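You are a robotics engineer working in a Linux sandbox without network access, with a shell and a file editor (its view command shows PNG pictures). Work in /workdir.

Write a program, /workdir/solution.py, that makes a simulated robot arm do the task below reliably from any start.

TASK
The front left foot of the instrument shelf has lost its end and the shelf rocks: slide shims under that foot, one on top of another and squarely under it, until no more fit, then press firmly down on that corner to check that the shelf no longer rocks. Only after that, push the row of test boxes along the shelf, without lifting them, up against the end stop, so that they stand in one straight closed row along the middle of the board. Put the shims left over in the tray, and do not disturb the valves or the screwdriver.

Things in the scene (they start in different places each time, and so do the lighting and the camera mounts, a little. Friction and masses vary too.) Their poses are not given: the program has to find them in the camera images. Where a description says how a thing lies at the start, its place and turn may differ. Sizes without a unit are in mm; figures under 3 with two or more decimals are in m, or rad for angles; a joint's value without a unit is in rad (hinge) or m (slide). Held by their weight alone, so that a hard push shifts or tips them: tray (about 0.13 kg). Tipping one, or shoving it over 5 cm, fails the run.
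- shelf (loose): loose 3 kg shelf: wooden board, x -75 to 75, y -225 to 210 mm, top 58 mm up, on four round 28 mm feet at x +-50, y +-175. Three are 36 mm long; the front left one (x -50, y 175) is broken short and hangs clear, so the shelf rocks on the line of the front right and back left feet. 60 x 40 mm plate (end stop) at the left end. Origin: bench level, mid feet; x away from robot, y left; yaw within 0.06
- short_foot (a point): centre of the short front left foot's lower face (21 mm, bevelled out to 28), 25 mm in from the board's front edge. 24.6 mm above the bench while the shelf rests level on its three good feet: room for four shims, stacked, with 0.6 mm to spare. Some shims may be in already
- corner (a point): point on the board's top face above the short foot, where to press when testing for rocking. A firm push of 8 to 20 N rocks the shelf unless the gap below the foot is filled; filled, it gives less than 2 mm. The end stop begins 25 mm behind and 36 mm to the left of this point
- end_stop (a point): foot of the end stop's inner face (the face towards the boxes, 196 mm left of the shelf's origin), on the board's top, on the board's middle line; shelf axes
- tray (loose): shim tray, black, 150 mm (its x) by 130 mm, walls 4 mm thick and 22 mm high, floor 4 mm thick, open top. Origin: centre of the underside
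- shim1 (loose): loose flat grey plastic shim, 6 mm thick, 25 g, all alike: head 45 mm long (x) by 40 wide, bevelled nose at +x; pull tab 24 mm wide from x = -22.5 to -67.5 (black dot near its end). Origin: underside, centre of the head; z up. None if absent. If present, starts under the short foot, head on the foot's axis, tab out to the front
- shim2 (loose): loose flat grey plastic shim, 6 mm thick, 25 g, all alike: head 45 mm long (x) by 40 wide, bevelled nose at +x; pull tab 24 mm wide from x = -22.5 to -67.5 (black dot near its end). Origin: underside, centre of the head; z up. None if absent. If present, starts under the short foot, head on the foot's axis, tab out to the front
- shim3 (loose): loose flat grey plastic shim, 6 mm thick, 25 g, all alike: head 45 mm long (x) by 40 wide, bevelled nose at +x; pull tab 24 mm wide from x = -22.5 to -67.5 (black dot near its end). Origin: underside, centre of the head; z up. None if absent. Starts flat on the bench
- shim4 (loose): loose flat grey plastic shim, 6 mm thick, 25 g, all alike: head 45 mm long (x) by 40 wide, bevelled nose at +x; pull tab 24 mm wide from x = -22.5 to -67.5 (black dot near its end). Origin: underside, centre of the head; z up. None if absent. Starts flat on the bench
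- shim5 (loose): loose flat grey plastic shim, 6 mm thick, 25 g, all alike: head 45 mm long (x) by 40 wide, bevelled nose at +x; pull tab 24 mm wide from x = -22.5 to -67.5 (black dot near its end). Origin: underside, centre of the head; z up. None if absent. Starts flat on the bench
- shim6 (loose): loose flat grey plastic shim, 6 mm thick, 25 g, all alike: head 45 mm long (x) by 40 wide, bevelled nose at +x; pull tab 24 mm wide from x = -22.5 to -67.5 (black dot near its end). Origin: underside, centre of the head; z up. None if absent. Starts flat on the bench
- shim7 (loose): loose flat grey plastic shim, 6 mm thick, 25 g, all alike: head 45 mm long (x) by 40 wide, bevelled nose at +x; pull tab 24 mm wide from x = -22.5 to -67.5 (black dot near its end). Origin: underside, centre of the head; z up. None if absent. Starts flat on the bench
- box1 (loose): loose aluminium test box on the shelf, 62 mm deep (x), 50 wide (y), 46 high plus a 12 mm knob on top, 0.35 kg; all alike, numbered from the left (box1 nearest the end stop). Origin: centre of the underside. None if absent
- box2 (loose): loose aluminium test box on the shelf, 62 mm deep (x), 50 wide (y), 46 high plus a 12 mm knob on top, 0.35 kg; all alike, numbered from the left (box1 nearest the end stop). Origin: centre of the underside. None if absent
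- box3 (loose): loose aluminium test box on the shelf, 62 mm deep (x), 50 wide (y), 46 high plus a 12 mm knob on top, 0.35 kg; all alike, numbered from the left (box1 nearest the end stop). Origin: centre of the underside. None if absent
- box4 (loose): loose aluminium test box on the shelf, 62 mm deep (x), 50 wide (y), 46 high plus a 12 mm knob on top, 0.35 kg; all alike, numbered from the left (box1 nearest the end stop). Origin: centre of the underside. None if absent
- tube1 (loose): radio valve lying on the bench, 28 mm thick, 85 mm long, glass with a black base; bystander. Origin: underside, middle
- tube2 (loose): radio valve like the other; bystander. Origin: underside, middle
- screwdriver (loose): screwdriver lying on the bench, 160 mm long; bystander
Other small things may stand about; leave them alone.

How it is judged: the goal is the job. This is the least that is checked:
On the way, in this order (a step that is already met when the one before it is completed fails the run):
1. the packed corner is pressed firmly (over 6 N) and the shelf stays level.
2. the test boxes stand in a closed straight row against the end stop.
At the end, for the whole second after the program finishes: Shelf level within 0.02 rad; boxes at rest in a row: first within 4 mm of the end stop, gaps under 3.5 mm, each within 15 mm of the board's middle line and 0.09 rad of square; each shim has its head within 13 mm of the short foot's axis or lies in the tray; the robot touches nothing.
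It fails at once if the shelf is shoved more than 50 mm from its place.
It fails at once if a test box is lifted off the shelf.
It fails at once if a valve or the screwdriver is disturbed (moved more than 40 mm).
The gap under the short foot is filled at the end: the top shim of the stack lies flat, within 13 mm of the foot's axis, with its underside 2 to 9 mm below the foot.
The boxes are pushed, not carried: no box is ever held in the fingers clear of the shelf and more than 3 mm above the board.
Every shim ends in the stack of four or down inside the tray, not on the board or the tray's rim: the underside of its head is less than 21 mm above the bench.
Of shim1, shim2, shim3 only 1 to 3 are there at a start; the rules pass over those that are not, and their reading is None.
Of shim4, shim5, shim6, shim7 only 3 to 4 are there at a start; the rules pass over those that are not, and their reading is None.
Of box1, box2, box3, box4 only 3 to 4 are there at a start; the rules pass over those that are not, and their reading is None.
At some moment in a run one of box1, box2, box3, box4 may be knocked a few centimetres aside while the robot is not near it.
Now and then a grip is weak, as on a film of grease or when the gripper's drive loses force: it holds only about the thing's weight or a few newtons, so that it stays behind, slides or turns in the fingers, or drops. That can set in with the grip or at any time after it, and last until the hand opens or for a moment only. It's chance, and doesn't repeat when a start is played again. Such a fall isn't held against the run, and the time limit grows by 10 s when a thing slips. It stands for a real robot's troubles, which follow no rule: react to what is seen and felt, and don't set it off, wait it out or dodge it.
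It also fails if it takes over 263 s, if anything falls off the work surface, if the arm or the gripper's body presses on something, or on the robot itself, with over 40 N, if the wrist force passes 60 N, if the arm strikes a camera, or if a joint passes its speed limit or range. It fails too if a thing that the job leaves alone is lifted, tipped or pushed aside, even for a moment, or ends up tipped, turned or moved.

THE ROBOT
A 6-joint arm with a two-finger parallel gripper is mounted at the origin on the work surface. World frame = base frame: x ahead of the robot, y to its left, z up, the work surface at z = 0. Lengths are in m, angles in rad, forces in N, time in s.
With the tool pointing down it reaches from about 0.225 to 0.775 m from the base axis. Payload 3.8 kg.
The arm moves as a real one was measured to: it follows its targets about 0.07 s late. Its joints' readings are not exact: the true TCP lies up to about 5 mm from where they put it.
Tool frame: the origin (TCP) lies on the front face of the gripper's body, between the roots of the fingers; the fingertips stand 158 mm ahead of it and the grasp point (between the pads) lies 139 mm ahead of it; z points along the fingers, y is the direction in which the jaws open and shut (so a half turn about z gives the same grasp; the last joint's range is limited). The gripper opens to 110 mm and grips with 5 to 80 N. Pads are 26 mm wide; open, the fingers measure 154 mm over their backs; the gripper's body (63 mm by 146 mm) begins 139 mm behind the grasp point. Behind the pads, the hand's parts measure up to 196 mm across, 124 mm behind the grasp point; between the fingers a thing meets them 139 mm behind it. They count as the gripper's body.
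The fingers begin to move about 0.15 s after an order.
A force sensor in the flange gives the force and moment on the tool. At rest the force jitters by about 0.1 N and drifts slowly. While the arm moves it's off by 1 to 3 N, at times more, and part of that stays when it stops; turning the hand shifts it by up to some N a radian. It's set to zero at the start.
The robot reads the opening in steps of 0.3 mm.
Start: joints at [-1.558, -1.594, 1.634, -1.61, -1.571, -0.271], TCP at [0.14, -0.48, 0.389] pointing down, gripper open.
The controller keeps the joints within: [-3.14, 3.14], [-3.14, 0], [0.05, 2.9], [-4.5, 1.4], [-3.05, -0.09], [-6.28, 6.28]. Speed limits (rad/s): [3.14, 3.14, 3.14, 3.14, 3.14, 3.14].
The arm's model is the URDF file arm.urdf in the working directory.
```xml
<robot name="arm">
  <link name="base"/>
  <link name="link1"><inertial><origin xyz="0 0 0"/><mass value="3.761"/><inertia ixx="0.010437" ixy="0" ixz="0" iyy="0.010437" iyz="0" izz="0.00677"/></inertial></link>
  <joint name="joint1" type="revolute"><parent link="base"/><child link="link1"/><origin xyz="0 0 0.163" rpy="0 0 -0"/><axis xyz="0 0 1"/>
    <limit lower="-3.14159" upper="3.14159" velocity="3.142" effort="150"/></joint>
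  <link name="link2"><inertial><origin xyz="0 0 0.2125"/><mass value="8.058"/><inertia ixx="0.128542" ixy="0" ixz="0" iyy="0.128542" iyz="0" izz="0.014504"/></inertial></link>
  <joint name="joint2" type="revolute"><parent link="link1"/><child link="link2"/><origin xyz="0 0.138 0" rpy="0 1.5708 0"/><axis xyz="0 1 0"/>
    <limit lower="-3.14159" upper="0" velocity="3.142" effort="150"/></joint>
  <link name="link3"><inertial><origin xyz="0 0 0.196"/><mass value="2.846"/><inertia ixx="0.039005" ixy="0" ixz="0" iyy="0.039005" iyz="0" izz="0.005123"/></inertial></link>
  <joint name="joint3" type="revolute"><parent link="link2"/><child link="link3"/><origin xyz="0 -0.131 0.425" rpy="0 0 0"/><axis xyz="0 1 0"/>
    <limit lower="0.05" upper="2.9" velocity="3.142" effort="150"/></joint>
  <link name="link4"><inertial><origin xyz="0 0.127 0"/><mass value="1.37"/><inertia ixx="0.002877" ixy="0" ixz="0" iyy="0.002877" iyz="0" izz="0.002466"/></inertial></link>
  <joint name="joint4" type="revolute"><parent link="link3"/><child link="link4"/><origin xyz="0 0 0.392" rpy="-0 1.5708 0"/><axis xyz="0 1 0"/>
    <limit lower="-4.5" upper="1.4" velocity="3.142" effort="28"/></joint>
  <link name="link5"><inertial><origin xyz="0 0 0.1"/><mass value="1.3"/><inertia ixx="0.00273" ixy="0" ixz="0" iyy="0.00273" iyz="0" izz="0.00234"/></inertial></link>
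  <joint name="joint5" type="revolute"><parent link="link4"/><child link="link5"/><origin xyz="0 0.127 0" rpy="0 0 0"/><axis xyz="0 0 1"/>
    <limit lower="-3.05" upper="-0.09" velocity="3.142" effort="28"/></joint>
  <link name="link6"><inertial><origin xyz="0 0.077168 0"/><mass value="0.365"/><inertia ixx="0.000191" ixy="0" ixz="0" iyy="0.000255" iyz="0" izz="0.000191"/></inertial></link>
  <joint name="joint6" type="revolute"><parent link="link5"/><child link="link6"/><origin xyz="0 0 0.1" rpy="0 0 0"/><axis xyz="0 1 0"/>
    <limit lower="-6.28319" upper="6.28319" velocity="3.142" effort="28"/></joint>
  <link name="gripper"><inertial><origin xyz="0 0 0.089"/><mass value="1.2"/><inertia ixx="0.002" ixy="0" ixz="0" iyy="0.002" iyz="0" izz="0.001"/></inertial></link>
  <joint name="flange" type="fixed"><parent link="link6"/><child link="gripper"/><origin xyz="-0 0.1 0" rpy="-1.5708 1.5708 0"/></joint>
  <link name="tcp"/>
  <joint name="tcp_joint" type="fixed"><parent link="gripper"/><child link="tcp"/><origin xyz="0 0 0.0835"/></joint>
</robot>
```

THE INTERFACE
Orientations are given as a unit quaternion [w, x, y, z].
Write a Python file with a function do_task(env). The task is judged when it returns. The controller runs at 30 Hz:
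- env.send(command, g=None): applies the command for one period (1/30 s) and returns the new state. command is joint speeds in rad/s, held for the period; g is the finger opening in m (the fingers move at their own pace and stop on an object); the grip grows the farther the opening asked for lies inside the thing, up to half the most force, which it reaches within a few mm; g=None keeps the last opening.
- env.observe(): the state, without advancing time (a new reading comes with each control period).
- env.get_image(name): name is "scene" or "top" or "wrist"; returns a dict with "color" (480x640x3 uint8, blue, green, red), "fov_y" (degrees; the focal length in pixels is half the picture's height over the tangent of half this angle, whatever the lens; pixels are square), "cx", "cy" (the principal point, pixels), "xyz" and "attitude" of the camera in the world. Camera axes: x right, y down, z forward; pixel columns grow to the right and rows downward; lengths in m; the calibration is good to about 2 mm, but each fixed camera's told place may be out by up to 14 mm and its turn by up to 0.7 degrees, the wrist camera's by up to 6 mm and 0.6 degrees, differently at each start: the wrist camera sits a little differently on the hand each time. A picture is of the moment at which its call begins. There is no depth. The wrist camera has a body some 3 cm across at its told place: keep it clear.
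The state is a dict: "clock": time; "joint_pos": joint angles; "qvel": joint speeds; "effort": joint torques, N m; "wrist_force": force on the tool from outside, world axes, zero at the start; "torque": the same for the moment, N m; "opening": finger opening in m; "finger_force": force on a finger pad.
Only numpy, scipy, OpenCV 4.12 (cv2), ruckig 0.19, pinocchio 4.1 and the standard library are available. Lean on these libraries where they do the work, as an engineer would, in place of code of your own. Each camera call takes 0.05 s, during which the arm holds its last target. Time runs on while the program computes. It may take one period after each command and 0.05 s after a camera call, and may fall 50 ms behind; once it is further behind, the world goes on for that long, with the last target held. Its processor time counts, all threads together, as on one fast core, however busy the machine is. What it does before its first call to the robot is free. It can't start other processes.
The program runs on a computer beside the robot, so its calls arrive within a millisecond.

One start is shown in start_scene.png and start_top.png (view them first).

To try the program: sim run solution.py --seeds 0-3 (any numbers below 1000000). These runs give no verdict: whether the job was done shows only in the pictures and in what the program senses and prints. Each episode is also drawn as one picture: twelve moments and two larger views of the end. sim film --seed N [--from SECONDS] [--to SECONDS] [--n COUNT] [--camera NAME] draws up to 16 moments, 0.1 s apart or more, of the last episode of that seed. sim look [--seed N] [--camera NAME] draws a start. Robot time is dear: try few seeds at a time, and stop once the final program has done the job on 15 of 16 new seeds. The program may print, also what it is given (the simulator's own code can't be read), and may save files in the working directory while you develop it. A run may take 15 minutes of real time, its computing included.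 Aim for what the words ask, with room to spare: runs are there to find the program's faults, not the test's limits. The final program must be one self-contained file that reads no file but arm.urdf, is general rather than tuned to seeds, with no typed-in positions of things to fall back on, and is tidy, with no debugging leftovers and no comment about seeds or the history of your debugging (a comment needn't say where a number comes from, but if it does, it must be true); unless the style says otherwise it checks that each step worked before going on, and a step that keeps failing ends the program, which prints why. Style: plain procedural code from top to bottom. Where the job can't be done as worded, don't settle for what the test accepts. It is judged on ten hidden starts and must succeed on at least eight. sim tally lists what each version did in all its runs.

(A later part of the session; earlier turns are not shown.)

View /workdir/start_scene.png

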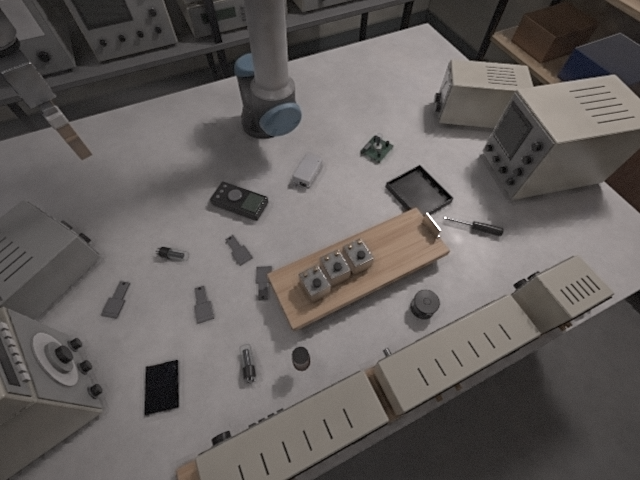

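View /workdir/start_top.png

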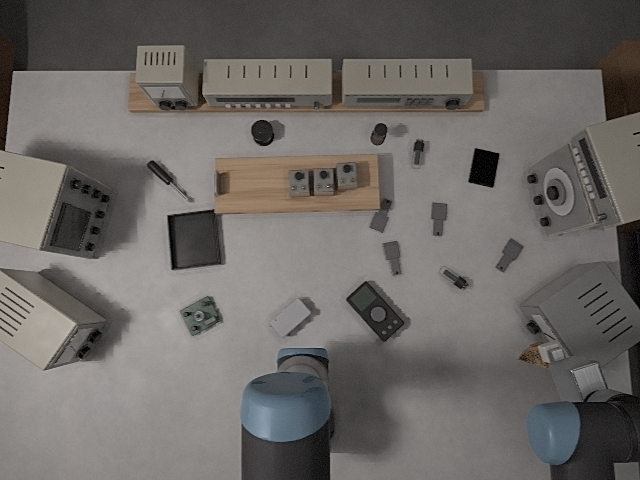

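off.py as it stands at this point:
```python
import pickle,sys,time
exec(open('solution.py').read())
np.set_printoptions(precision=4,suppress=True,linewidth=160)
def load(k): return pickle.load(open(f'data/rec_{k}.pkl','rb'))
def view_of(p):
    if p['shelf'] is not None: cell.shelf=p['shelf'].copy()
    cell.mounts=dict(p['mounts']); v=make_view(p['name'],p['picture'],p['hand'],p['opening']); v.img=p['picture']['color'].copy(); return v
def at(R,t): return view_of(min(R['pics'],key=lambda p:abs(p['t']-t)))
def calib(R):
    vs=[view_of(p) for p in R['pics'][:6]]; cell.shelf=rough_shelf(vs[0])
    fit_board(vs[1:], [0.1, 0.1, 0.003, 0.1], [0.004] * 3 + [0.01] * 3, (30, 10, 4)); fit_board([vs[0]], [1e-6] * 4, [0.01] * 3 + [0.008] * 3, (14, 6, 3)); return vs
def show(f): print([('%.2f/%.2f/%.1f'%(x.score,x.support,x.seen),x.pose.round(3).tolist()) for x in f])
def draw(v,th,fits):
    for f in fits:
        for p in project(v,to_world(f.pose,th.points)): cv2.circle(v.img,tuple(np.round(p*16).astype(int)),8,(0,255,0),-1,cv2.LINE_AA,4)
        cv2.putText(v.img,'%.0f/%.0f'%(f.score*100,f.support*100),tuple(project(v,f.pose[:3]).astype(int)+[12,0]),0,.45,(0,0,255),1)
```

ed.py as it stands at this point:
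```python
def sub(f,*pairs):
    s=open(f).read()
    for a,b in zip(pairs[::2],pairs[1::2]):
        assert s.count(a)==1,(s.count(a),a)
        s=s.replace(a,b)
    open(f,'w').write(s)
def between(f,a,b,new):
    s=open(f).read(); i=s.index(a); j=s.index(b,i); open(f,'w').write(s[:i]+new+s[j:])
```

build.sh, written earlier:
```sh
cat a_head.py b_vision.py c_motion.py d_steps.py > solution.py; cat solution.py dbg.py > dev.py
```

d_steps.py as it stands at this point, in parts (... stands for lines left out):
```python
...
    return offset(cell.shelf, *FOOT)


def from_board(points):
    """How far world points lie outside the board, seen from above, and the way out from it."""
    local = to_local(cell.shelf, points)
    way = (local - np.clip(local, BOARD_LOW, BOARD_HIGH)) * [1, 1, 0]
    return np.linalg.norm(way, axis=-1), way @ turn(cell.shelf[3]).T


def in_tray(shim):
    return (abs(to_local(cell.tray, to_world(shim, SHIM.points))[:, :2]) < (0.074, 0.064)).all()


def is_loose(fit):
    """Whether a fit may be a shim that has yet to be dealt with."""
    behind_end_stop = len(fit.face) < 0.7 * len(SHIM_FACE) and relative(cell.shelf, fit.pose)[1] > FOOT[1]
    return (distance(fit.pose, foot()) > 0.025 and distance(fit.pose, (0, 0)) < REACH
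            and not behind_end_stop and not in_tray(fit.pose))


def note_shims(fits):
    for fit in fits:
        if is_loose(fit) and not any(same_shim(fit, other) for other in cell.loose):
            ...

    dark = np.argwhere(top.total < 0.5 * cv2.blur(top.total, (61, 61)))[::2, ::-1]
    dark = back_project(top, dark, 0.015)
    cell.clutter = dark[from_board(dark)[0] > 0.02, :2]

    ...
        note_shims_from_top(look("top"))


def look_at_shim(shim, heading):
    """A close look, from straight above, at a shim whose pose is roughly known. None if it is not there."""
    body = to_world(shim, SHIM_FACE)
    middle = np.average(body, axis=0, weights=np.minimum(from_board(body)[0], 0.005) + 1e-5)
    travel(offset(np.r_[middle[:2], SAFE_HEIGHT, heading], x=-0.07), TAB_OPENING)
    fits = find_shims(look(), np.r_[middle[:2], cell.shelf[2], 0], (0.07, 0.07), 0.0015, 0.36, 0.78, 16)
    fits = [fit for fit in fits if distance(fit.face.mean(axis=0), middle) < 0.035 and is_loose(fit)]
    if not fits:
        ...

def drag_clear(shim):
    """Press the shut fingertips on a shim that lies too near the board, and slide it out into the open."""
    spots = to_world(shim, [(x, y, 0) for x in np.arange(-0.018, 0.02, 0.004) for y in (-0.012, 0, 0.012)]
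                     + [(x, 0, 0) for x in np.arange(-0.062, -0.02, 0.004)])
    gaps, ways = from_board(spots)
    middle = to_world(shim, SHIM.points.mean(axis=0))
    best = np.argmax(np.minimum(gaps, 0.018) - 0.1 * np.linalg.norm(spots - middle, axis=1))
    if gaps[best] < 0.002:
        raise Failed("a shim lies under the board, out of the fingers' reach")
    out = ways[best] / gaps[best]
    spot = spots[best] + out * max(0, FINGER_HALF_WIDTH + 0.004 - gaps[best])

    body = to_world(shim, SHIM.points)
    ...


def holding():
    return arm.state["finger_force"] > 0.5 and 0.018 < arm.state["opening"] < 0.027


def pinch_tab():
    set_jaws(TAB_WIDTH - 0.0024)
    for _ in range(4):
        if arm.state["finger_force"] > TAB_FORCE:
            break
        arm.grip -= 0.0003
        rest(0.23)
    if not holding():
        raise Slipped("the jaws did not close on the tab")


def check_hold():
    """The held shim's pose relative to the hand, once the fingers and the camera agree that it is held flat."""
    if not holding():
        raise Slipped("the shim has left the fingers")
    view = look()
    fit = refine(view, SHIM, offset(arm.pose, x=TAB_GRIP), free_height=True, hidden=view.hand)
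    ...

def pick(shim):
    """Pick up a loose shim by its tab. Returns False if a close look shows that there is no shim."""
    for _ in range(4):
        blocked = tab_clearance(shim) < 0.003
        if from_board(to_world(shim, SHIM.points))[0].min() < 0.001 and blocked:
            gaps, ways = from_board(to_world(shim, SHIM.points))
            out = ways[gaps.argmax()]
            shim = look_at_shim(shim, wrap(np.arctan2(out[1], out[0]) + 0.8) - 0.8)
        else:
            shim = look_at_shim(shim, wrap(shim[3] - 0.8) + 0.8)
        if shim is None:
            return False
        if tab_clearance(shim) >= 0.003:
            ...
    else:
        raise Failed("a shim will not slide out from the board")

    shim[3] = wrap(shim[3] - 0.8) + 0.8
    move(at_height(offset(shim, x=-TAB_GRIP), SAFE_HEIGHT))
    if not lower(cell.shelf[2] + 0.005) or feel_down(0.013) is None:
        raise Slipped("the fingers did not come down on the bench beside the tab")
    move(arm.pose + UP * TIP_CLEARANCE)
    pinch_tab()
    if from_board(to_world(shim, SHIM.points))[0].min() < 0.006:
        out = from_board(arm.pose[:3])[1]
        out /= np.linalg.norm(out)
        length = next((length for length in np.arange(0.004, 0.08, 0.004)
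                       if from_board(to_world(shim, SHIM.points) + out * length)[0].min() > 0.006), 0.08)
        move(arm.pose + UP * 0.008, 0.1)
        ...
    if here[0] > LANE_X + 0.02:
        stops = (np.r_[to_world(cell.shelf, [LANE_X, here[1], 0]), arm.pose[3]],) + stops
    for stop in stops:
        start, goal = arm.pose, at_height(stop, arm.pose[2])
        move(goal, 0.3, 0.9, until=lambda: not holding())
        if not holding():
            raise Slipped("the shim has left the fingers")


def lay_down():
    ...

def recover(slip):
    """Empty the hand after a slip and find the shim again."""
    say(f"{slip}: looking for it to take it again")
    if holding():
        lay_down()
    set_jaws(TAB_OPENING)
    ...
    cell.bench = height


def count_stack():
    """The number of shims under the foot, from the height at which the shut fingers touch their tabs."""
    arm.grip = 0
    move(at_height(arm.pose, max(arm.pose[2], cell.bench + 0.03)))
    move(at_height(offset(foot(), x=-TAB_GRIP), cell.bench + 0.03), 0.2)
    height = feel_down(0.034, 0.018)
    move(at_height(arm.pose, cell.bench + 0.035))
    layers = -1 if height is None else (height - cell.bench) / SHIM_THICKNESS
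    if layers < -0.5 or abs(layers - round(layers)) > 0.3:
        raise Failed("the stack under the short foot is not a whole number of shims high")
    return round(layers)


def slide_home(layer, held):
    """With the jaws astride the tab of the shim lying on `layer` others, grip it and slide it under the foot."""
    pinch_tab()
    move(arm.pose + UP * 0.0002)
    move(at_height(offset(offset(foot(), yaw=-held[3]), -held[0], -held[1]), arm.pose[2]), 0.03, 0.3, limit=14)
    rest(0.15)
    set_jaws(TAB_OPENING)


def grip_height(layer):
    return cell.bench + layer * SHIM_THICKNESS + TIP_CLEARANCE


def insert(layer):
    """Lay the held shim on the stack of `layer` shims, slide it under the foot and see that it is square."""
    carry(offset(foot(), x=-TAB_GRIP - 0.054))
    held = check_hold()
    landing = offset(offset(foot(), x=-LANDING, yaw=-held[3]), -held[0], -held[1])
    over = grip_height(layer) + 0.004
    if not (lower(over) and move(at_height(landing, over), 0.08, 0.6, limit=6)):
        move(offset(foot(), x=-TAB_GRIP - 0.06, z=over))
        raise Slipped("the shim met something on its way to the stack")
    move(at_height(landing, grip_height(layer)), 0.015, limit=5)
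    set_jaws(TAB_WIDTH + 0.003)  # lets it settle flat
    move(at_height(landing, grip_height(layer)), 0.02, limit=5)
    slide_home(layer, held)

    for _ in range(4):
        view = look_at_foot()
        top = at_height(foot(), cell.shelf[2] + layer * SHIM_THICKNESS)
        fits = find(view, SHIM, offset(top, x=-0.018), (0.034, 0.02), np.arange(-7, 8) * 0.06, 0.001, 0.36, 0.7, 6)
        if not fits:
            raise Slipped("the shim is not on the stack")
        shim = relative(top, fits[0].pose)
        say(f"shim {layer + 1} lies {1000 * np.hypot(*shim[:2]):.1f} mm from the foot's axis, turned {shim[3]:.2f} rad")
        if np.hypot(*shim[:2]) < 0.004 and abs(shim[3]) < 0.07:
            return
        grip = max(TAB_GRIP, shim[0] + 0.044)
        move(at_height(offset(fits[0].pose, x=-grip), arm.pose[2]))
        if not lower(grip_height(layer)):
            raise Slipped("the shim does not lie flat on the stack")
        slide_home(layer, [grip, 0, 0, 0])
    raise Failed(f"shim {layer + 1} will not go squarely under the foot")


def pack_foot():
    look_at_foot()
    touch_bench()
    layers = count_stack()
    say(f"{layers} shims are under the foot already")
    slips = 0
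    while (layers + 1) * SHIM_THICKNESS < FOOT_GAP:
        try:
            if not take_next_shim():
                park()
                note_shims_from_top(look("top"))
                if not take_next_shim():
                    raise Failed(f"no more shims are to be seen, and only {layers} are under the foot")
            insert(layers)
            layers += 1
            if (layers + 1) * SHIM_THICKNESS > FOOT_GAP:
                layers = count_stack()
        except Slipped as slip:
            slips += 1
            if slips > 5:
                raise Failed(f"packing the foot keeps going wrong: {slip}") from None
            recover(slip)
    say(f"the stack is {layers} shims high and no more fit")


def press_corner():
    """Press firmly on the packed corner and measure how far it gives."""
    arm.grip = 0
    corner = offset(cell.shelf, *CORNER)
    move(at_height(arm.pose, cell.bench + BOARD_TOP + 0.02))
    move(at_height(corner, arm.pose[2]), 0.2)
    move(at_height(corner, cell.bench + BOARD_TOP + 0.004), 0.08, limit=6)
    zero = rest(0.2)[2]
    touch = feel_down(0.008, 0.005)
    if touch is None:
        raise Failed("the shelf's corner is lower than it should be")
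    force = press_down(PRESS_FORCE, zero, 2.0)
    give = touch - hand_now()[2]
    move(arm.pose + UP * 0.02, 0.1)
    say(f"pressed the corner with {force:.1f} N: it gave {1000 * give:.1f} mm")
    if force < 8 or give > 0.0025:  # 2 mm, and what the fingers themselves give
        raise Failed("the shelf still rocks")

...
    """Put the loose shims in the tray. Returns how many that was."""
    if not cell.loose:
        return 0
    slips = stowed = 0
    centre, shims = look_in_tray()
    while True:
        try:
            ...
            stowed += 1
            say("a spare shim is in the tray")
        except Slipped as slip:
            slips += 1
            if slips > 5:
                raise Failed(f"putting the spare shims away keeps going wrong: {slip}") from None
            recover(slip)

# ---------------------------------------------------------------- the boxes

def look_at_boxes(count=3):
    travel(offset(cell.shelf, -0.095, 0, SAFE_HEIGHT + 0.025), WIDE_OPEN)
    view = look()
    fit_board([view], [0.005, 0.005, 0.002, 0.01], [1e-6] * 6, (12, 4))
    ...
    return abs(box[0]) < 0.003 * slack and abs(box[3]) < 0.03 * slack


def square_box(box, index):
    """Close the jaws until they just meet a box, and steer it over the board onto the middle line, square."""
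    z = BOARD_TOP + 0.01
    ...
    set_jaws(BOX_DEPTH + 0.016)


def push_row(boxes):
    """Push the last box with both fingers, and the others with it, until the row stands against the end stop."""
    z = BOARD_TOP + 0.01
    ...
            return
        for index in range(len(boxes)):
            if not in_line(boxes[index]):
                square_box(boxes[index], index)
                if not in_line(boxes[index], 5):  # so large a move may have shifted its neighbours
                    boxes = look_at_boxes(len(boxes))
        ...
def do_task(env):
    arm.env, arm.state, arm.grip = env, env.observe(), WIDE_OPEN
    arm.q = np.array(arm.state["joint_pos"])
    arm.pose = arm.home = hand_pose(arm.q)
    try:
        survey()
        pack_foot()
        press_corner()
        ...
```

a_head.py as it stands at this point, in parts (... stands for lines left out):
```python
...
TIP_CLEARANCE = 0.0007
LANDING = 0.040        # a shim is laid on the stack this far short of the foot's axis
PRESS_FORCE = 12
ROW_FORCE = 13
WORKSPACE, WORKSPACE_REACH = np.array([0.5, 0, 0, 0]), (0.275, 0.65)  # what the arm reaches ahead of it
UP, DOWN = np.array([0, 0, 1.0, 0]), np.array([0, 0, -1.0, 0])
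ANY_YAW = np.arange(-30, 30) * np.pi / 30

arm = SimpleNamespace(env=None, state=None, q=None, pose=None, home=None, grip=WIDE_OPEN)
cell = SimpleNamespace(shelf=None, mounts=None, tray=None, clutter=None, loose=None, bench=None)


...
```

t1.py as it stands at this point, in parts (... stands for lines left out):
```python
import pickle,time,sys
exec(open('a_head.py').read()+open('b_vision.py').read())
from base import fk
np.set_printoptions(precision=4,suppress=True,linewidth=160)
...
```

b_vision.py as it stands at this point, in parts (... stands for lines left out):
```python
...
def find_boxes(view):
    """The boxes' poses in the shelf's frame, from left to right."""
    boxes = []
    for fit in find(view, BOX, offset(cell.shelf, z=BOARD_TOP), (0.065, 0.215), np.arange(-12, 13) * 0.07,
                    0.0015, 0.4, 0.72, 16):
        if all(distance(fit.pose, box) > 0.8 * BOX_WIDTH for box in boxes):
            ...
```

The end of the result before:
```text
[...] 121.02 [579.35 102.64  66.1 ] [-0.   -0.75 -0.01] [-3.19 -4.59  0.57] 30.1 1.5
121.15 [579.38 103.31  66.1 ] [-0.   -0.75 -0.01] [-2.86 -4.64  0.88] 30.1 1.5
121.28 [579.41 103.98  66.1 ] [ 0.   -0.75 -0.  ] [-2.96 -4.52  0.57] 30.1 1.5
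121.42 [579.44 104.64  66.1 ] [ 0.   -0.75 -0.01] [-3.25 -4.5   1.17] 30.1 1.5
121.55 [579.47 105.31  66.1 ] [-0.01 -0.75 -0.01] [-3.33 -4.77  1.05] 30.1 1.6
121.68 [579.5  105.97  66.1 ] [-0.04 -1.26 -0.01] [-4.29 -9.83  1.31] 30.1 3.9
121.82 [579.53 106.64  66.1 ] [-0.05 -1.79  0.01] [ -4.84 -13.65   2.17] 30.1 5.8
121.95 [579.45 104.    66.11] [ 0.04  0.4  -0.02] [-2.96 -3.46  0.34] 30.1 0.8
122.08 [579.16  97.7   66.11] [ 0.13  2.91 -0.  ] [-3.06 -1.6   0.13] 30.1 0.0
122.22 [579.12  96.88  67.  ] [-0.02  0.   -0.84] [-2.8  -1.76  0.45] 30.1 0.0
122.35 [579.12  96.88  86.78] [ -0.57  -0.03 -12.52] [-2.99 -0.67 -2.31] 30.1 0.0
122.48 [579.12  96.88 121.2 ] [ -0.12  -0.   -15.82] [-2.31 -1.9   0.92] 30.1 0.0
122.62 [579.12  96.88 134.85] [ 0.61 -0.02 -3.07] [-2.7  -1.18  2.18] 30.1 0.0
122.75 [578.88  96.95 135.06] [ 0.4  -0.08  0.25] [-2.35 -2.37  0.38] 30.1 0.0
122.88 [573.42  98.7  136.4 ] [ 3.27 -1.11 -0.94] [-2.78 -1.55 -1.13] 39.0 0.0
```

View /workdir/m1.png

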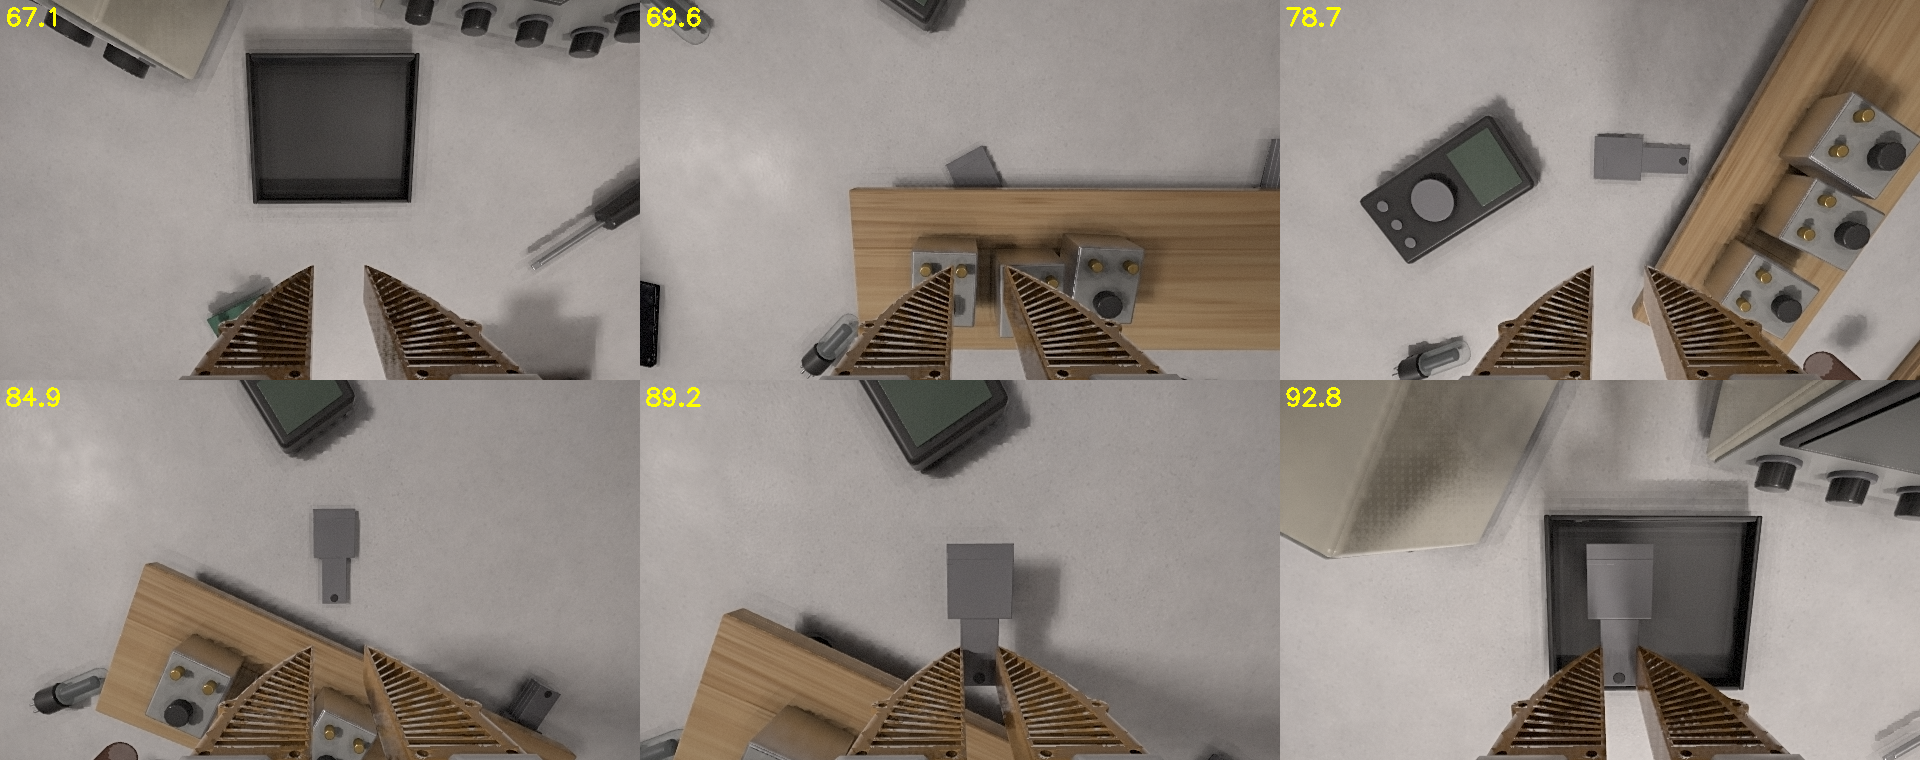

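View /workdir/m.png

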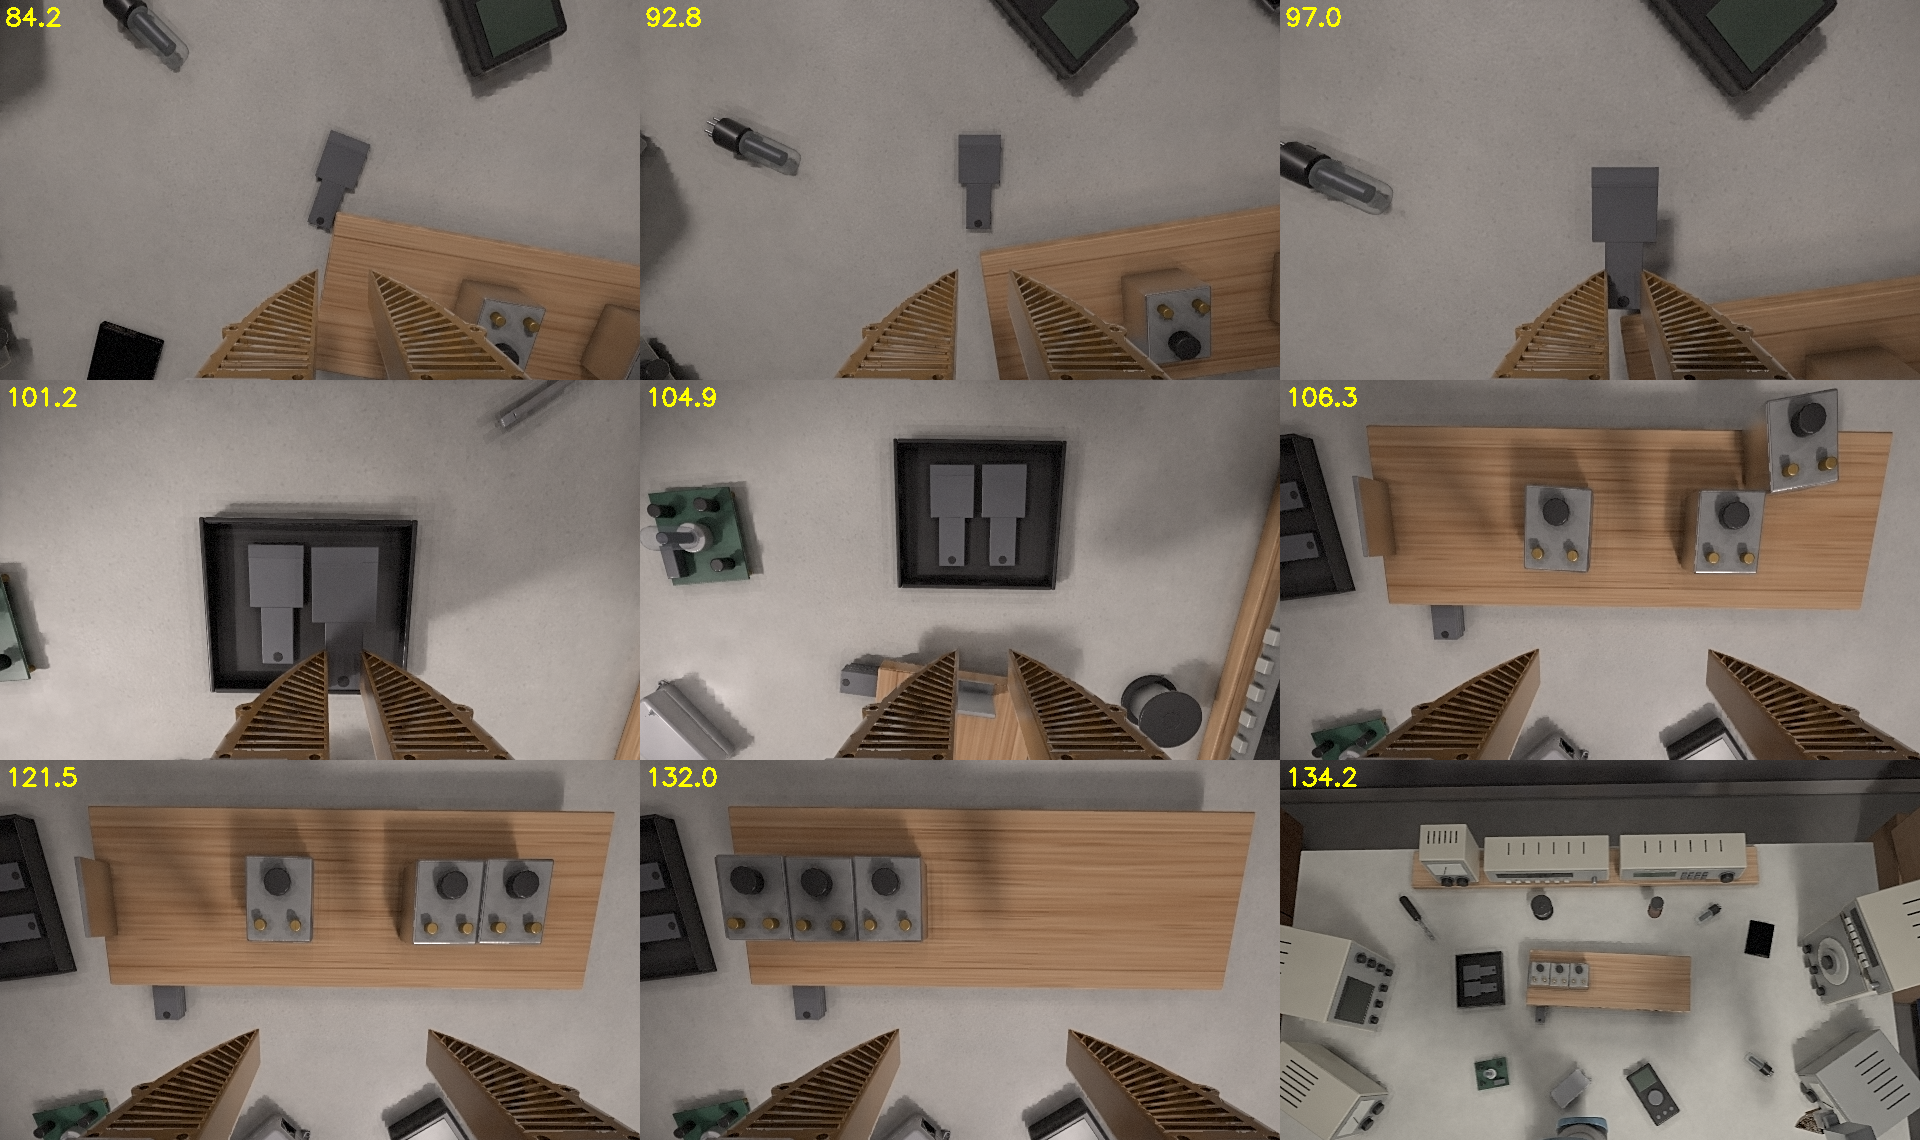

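```bash
cd /workdir; cat > t10.py <<'EOF'
from off import *
for k in ('3186_-385','2995_-591','2937_-452','3227_-200'):
    R=load(k)
    for p in R['pics']:
        if p['name']=='wrist' and p['opening']<.025:
            v=view_of(p); f=refine(v,SHIM,offset(p['hand'],x=TAB_GRIP),True,v.hand); print(k,round(p['t']),(relative(p['hand'],f.pose)*1000).round(1),'%.2f %.2f'%(f.score,f.support))
EOF
python3 t10.py
python3 - <<'EOF'
from ed import *
sub('d_steps.py',
'''    return arm.state["finger_force"] > 0.5 and 0.018 < arm.state["opening"] < 0.027
''','''    """Whether something as wide as a tab is between the closed jaws, however weakly gripped."""
    opening = arm.state["opening"]
    return opening < TAB_WIDTH + 0.002 and (arm.state["finger_force"] > 0.05 or opening > arm.grip + 0.001)
''',
'''    for _ in range(4):
        if arm.state["finger_force"] > TAB_FORCE:''','''    for _ in range(2):
        if arm.state["finger_force"] > TAB_FORCE:''',
'''    if not lower(cell.shelf[2] + 0.005) or feel_down(0.013) is None:
        raise Slipped("the fingers did not come down on the bench beside the tab")
''','''    if not lower(cell.shelf[2] + 0.009):  # a dropped shim may lie on something
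        move(arm.pose + UP * 0.004, 0.1)
    if feel_down(0.017, 0.011) is None:
        raise Slipped("the fingers found no bench beside the tab")
''',
'''        start, goal = arm.pose, at_height(stop, arm.pose[2])
        move(goal, 0.3, 0.9, until=lambda: not holding())
        if not holding():
            raise Slipped("the shim has left the fingers")
''','''        if not move(at_height(stop, arm.pose[2]), 0.3, 0.9, until=lambda: not holding()):
            raise Slipped("the shim has left the fingers")
''',
'''def look_at_shim(shim, heading):
    """A close look, from straight above, at a shim whose pose is roughly known. None if it is not there."""
    body = to_world(shim, SHIM_FACE)
    middle = np.average(body, axis=0, weights=np.minimum(from_board(body)[0], 0.005) + 1e-5)
    travel(offset(np.r_[middle[:2], SAFE_HEIGHT, heading], x=-0.07), TAB_OPENING)
''','''def look_at_shim(shim):
    """A close look at a shim whose pose is roughly known. None if it is not there."""
    body = to_world(shim, SHIM_FACE)
    outside, ways = from_board(body)
    middle = np.average(body, axis=0, weights=np.minimum(outside, 0.005) + 1e-5)
    if (outside > 0).mean() > 0.7:
        viewpoint = offset(np.r_[middle[:2], SAFE_HEIGHT, heading_for(shim[3])], x=-0.07)
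    else:  # stand off, so as to see in under the board
        out = way_out(middle)
        viewpoint = offset(np.r_[middle[:2], SAFE_HEIGHT, heading_for(np.arctan2(out[1], out[0]))], x=-0.025)
    travel(viewpoint, TAB_OPENING)
''',
'''    outside, ways = from_board(body)
''','''    outside = from_board(body)
''',
'''        blocked = tab_clearance(shim) < 0.003
        if from_board(to_world(shim, SHIM.points))[0].min() < 0.001 and blocked:
            gaps, ways = from_board(to_world(shim, SHIM.points))
            out = ways[gaps.argmax()]
            shim = look_at_shim(shim, wrap(np.arctan2(out[1], out[0]) + 0.8) - 0.8)
        else:
            shim = look_at_shim(shim, wrap(shim[3] - 0.8) + 0.8)
''','''        shim = look_at_shim(shim)
''',
'shim[3] = wrap(shim[3] - 0.8) + 0.8','shim[3] = heading_for(shim[3])',
'''        out = from_board(arm.pose[:3])[1]
        out /= np.linalg.norm(out)
''','''        out = way_out(arm.pose[:3])
''',
'''    gaps, ways = from_board(spots)
''','''    outside = from_board(spots)
''','np.minimum(gaps, 0.018)','np.minimum(outside, 0.018)','if gaps[best] < 0.002','if outside[best] < 0.002',
'out = ways[best] / gaps[best]','out = way_out(spots[best])','0.004 - gaps[best]','0.003 - outside[best]',
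'''np.arange(-0.018, 0.02, 0.004) for y in (-0.012, 0, 0.012)]''','''np.arange(-0.02, 0.021, 0.004) for y in (-0.016, 0, 0.016)]''',
'np.minimum(outside, 0.018) - 0.1','np.minimum(outside, 0.016) - 0.1',
)
between('d_steps.py','def from_board','def in_tray','''def from_board(points):
    """How far world points lie outside the board, seen from above."""
    local = to_local(cell.shelf, points)
    return np.linalg.norm((local - np.clip(local, BOARD_LOW, BOARD_HIGH))[..., :2], axis=-1)


def way_out(point):
    """The level direction that leads away from the board at a point beside it or just under its edge."""
    local = to_local(cell.shelf, point)
    way = (local - np.clip(local, BOARD_LOW + 0.02, BOARD_HIGH - 0.02)) * [1, 1, 0] - [1e-6, 0, 0]
    return turn(cell.shelf[3]) @ way / np.linalg.norm(way)


def heading_for(yaw):
    """The same direction, in the turn of the wrist that lies around the foot's and the tray's."""
    return wrap(yaw - np.pi / 4) + np.pi / 4


''')
s=open('d_steps.py').read(); import re
s=re.sub(r'(from_board\((?:[^()]|\([^()]*(?:\([^()]*\)[^()]*)*\))*\))\[0\]',r'\1',s); open('d_steps.py','w').write(s)
between('d_steps.py','def count_stack','def press_corner','''def count_stack():
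    """How many shims high the stack is, from where the shut fingers touch its tabs. None if not a whole number."""
    arm.grip = 0
    above = at_height(offset(foot(), x=-TAB_GRIP), cell.bench + 0.03)
    move(at_height(arm.pose, max(arm.pose[2], above[2])))
    move(above, 0.2, limit=8)
    height = feel_down(0.034, 0.018)
    move(above)
    if height is None:
        return None
    layers = (height - cell.bench) / SHIM_THICKNESS
    return round(layers) if abs(layers - round(layers)) < 0.3 else None


def grip_height(layer):
    """The fingertips' height for gripping a shim that lies on `layer` others, without catching those."""
    return cell.bench + layer * SHIM_THICKNESS + TIP_CLEARANCE


def hand_for(shim, held):
    """The hand's pose that puts a shim, held at `held` in it, at a given pose."""
    return offset(offset(shim, yaw=-held[3]), -held[0], -held[1])


def slide_home(held):
    """With the jaws astride the tab of the top shim, grip it, slide it under the foot and let go."""
    if pinch_tab():
        move(arm.pose + UP * 0.0002)
        move(at_height(hand_for(foot(), held), arm.pose[2]), 0.03, 0.3, limit=14)
        rest(0.15)
    set_jaws(TAB_OPENING)


def insert(layer):
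    """Lay the held shim on the stack of `layer` shims and slide it under the foot."""
    before = offset(foot(), x=-TAB_GRIP - 0.054)
    carry(before)
    held = check_hold()
    landing = hand_for(offset(foot(), x=-LANDING), held)
    over = grip_height(layer) + 0.004
    if lower(over) and holding() and move(at_height(landing, over), 0.08, 0.6, limit=6) and holding():
        move(at_height(landing, grip_height(layer)), 0.015, limit=5)
        set_jaws(TAB_WIDTH + 0.003)  # lets it settle flat
        move(at_height(landing, grip_height(layer)), 0.02, limit=5)
        slide_home(held)
    elif holding():
        move(at_height(offset(before, x=-0.006), arm.pose[2]), 0.08)
        raise Slipped("the shim met something on its way to the stack")
    else:
        set_jaws(TAB_OPENING)


def square_top_shim(layer):
    """See that a shim now lies on the `layer` others, squarely under the foot, and correct it if need be."""
    for _ in range(4):
        view = look_at_foot()
        seat = offset(foot(), z=layer * SHIM_THICKNESS)
        fits = find(view, SHIM, offset(seat, x=-0.03), (0.046, 0.025), np.arange(-8, 9) * 0.06, 0.001, 0.36, 0.7, 6)
        shim = relative(seat, fits[0].pose) if fits else None
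        if shim is None or shim[0] < -0.048 or abs(shim[1]) > 0.018:
            raise Slipped("the shim is not on the stack")
        error = np.hypot(*shim[:2])
        if error < 0.004 and abs(shim[3]) < 0.07:
            if count_stack() != layer + 1:
                raise Slipped("the stack has not grown by one shim")
            say(f"shim {layer + 1} is in, {1000 * error:.1f} mm from the foot's axis, turned {shim[3]:.2f} rad")
            return
        say(f"shim {layer + 1} lies {1000 * error:.0f} mm off, turned {shim[3]:.2f} rad: gripping it again")
        grip = max(TAB_GRIP, shim[0] + 0.044)
        move(at_height(offset(fits[0].pose, x=-grip), arm.pose[2]))
        if not lower(grip_height(layer)):
            raise Slipped("the shim does not lie flat on the stack")
        slide_home([grip, 0, 0, 0])
    raise Failed(f"shim {layer + 1} will not go squarely under the foot")


def pack_foot():
    look_at_foot()
    touch_bench()
    layers = count_stack()
    if layers is None:
        raise Failed("what lies under the short foot is not a whole number of shims high")
    say(f"shims under the foot at the start: {layers}")
    while (layers + 1) * SHIM_THICKNESS < FOOT_GAP:
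        try:
            if not take_next_shim():
                park()
                note_shims_from_top(look("top"))
                if not take_next_shim():
                    raise Failed(f"no more shims are to be seen, and the stack is only {layers} high")
            insert(layers)
            square_top_shim(layers)
            layers += 1
        except Slipped as slip:
            recover(slip)
    say(f"the stack is {layers} shims high and no more fit")


''')
sub('d_steps.py','''def pinch_tab():
''','''def pinch_tab():
    """Close on a tab. Returns whether it is there."""
''','''    if not holding():
        raise Slipped("the jaws did not close on the tab")
''','''    return holding()
''','''    pinch_tab()
    if from_board''','''    if not pinch_tab():
        raise Slipped("the jaws did not close on the tab")
    if from_board''',
'''    say(f"{slip}: looking for it to take it again")
''','''    cell.slips += 1
    if cell.slips > MOST_SLIPS:
        raise Failed(f"handling the shims keeps going wrong: {slip}")
    say(f"{slip}: looking for it to take it again")
''','    slips = stowed = 0\n','    stowed = 0\n','''            slips += 1
            if slips > 5:
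                raise Failed(f"putting the spare shims away keeps going wrong: {slip}") from None
''','',
'''    arm.pose = arm.home = hand_pose(arm.q)
''','''    arm.pose = arm.home = hand_pose(arm.q)
    cell.slips = 0
''',
'-0.095, 0, SAFE_HEIGHT + 0.025','-0.085, 0, SAFE_HEIGHT + 0.045',
'square_box(boxes[index], index)','square_box(boxes, index)',
)
between('d_steps.py','def square_box','def push_row','''def square_box(boxes, index):
    """Close the jaws until they just meet a box, and steer it over the board onto the middle line, square."""
    box, z = boxes[index], BOARD_TOP + 0.01
    sides = [END_STOP_Y + BOX_WIDTH / 2] + [other[1] for other in boxes] + [-np.inf]
    leftmost, rightmost = sides[index] - BOX_WIDTH - 0.002, sides[index + 2] + BOX_WIDTH + 0.002
    y = min(max(box[1], rightmost), leftmost) if rightmost < leftmost else (leftmost + rightmost) / 2
    travel(offset(cell.shelf, box[0], box[1], SAFE_HEIGHT, np.pi / 2 + box[3]), BOX_DEPTH + 0.024)
    if not lower(cell.shelf[2] + z):
        return
    set_jaws(BOX_DEPTH + 0.006)
    set_jaws(BOX_DEPTH - 0.0005)
    if abs(box[0]) > 0.03:  # first clear of its neighbours' corners
        move(offset(cell.shelf, box[0], y, z, np.pi / 2), 0.05, 0.4, limit=12)
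    move(offset(cell.shelf, 0, y, z, np.pi / 2), 0.05, 0.4, limit=12)
    rest(0.1)
    set_jaws(BOX_DEPTH + 0.016)


''')
sub('a_head.py','ROW_FORCE = 13','ROW_FORCE = 11\nMOST_SLIPS = 6','loose=None, bench=None','loose=None, bench=None, slips=0')
sub('b_vision.py','(0.065, 0.215)','(0.075, 0.215)')
EOF
grep -n "from_board" d_steps.py
cat > inj.py <<'EOF'

import inspect,sys
MOST_SLIPS=20
INJ=SimpleNamespace(n={},left=0,val=None,cur=None,k=0)
_tick2=tick
def tick(pose):
    f=sys._getframe(1); names=[f.f_code.co_name,f.f_back.f_code.co_name]
    if names[0]=='move' and PLAN and arm.grip<.023 and arm.grip>.015:
        where,skip,val,dur=PLAN[0]
        if names[1]==where or where=='lower' and names[1]=='lower':
            INJ.k+=1
            if INJ.k>skip: print('  INJECT',PLAN.pop(0),round(arm.state['clock'],1)); INJ.left,INJ.val,INJ.k=dur,val,0
    g=arm.grip
    if g>.025: INJ.left=0
    if INJ.left>0: INJ.left-=1; arm.grip=INJ.val
    _tick2(pose); arm.grip=g
EOF
sh build.sh
(cat dev.py inj.py; echo "PLAN=[('pick',1,.026,10),('carry',25,.026,8),('carry',20,.0246,2),('lower',8,.026,8),('slide_home',18,.0255,40)]") > inj1.py
(cat dev.py inj.py; echo "PLAN=[('carry',10,.0241,12),('insert',3,.026,8),('carry',250,.026,8),('carry',70,.026,8)]") > inj2.py
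sim run inj1.py --seeds 5 & sim run inj2.py --seeds 12; wait
```

```text
3186_-385 22 [55.2  0.3  2.5  5.2] 0.66 0.95
3186_-385 23 [55.   0.1  1.3  0. ] 0.68 0.98
3186_-385 36 [53.6  0.   0.  -5.2] 0.66 0.98
3186_-385 38 [53.8  0.2  1.3  0. ] 0.68 0.95
3186_-385 50 [53.8  0.4  1.3 10.5] 0.65 0.95
3186_-385 53 [53.6  0.2  0.   5.2] 0.65 0.98
3186_-385 73 [53.8 -0.   2.5 -5.2] 0.56 0.88
3186_-385 77 [53.4  0.2  1.3  0. ] 0.67 0.98
3186_-385 96 [54.5  0.7  0.   5.2] 0.66 0.98
3186_-385 100 [54.5  1.2  1.3 15.7] 0.69 0.98
2995_-591 21 [53.1 -0.8  1.3  5.3] 0.69 0.98
2995_-591 23 [53.2 -0.6  1.3 10.5] 0.70 0.98
2995_-591 35 [52.8 -0.6  0.   5.3] 0.61 0.98
2995_-591 38 [53.2  0.   1.3 21. ] 0.67 0.95
2995_-591 50 [53.5 -0.8  0.   5.3] 0.60 0.95
2995_-591 53 [53.6 -0.4  1.3 10.5] 0.65 0.95
2995_-591 89 [54.3 -0.4  0.   5.3] 0.66 0.98
2995_-591 93 [54.2 -0.4  0.  10.5] 0.69 0.98
2937_-452 21 [54.   0.2  0.   5.3] 0.67 0.98
2937_-452 23 [54.   0.4  0.   5.3] 0.63 0.98
2937_-452 35 [55.   0.4  2.5  0. ] 0.71 0.98
2937_-452 38 [54.4  0.4  0.   5.3] 0.61 0.95
2937_-452 50 [54.6  0.5  1.3  0. ] 0.67 0.98
2937_-452 53 [54.2  0.4  1.3  5.3] 0.65 0.98
2937_-452 73 [54.3  0.5  1.3  5.3] 0.66 0.98
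2937_-452 78 [54.3  0.6  1.3  5.3] 0.66 0.93
2937_-452 97 [54.8  1.3  1.3 15.8] 0.65 0.95
2937_-452 101 [55.2  1.2  2.5 26.3] 0.66 0.90
3227_-200 23 [53.6 -0.1  2.5  0. ] 0.66 0.93
3227_-200 25 [53.8  0.6  5.   0. ] 0.65 0.93
3227_-200 38 [ 54.   -0.    3.7 -10.4] 0.61 0.98
3227_-200 40 [55.6  0.5  3.7 -5.2] 0.65 0.95
3227_-200 53 [54.5 -0.1  2.5  0. ] 0.64 0.95
3227_-200 57 [54.4  0.4  2.5  0. ] 0.67 0.93
3227_-200 86 [54.   0.6  2.5 10.4] 0.58 0.93
3227_-200 90 [53.7  0.7  2.5  5.2] 0.73 0.98
7:def from_board(points):
79:    cell.clutter = dark[from_board(dark) > 0.02, :2]
107:    outside = from_board(body)
133:    return from_board(to_world(offset(shim, x=-TAB_GRIP), fingers[:, :3])).min()
140:    outside = from_board(spots)
227:    if from_board(to_world(shim, SHIM.points)).min() < 0.006:
230:                       if from_board(to_world(shim, SHIM.points) + out * length).min() > 0.006), 0.08)
seed 5: ran (148.33 s, 4.08 s of it while the program computed)
  peaks (forces smoothed over 0.04 s; joint_speed as a share of its limit): {'wrist_N': 12.07, 'joint_speed': 0.76}
  printed:
    [  6.6 s] found the shelf, the tray and 4 loose shims
    [ 15.6 s] shims under the foot at the start: 1
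      INJECT ('pick', 1, 0.026, 10) 21.1
    [ 21.6 s] the shim has left the fingers: looking for it to take it again
      INJECT ('carry', 25, 0.026, 8) 29.9
    [ 30.4 s] the shim has left the fingers: looking for it to take it again
      INJECT ('carry', 20, 0.0246, 2) 38.0
      INJECT ('lower', 8, 0.026, 8) 38.9
    [ 40.8 s] the shim is not on the stack: looking for it to take it again
      INJECT ('slide_home', 18, 0.0255, 40) 51.9
    [ 54.7 s] shim 2 lies 20 mm off, turned 0.01 rad: gripping it again
    [ 61.8 s] shim 2 is in, 1.3 mm from the foot's axis, turned -0.01 rad
    [ 79.1 s] shim 3 is in, 1.5 mm from the foot's axis, turned 0.00 rad
    [ 96.6 s] shim 4 is in, 1.4 mm from the foot's axis, turned 0.00 rad
    [ 96.6 s] the stack is 4 shims high and no more fit
    [101.7 s] pressed the corner with 11.7 N: it gave 1.2 mm
    [118.2 s] a spare shim is in the tray
    [119.6 s] boxes: gaps [128.2  13.   43.4] mm, off the middle line [ 0.5  5.3 16.7] mm, turned [-0.05  0.02 -0.04] rad
    [144.1 s] boxes: gaps [-0.3  0.7  0.9] mm, off the middle line [1.9 1.7 1.1] mm, turned [ 0.01  0.   -0.02] rad
    [146.4 s] done
    rec 3011_-250
seed 5 drawn, picture: /workdir/pics/film_20_5.png
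1 run
seed 12: ran (170.94 s, 4.44 s of it while the program computed)
  peaks (forces smoothed over 0.04 s; joint_speed as a share of its limit): {'wrist_N': 13.29, 'joint_speed': 0.76}
  printed:
    [  6.6 s] found the shelf, the tray and 5 loose shims
    [ 16.0 s] shims under the foot at the start: 1
      INJECT ('carry', 10, 0.0241, 12) 22.8
    [ 23.5 s] the shim has left the fingers: looking for it to take it again
      INJECT ('insert', 3, 0.026, 8) 33.1
    [ 38.0 s] shim 2 lies 4 mm off, turned 0.00 rad: gripping it again
    [ 44.8 s] shim 2 is in, 0.5 mm from the foot's axis, turned 0.02 rad
    [ 63.0 s] shim 3 is in, 1.1 mm from the foot's axis, turned 0.01 rad
    [ 80.4 s] shim 4 is in, 0.5 mm from the foot's axis, turned 0.00 rad
    [ 80.4 s] the stack is 4 shims high and no more fit
    [ 85.5 s] pressed the corner with 11.5 N: it gave 1.3 mm
      INJECT ('carry', 250, 0.026, 8) 96.5
    [ 97.0 s] the shim has left the fingers: looking for it to take it again
    [111.0 s] a spare shim is in the tray
      INJECT ('carry', 70, 0.026, 8) 118.7
    [119.4 s] the shim has left the fingers: looking for it to take it again
    [134.9 s] a spare shim is in the tray
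    [136.3 s] boxes: gaps [129.8  -3.3  26.9   9. ] mm, off the middle line [ 5.7 60.6 -1.3  8.3] mm, turned [0.06 0.16 0.04 0.03] rad
    [162.4 s] boxes: gaps [ 0.4 -0.   0.9 -0.6] mm, off the middle line [ 1.6  2.1 -0.  -0.1] mm, turned [-0.01  0.01  0.01  0.  ] rad
    [169.5 s] done
    rec 3065_-293
seed 12 drawn, picture: /workdir/pics/film_19_12.png
1 run
```

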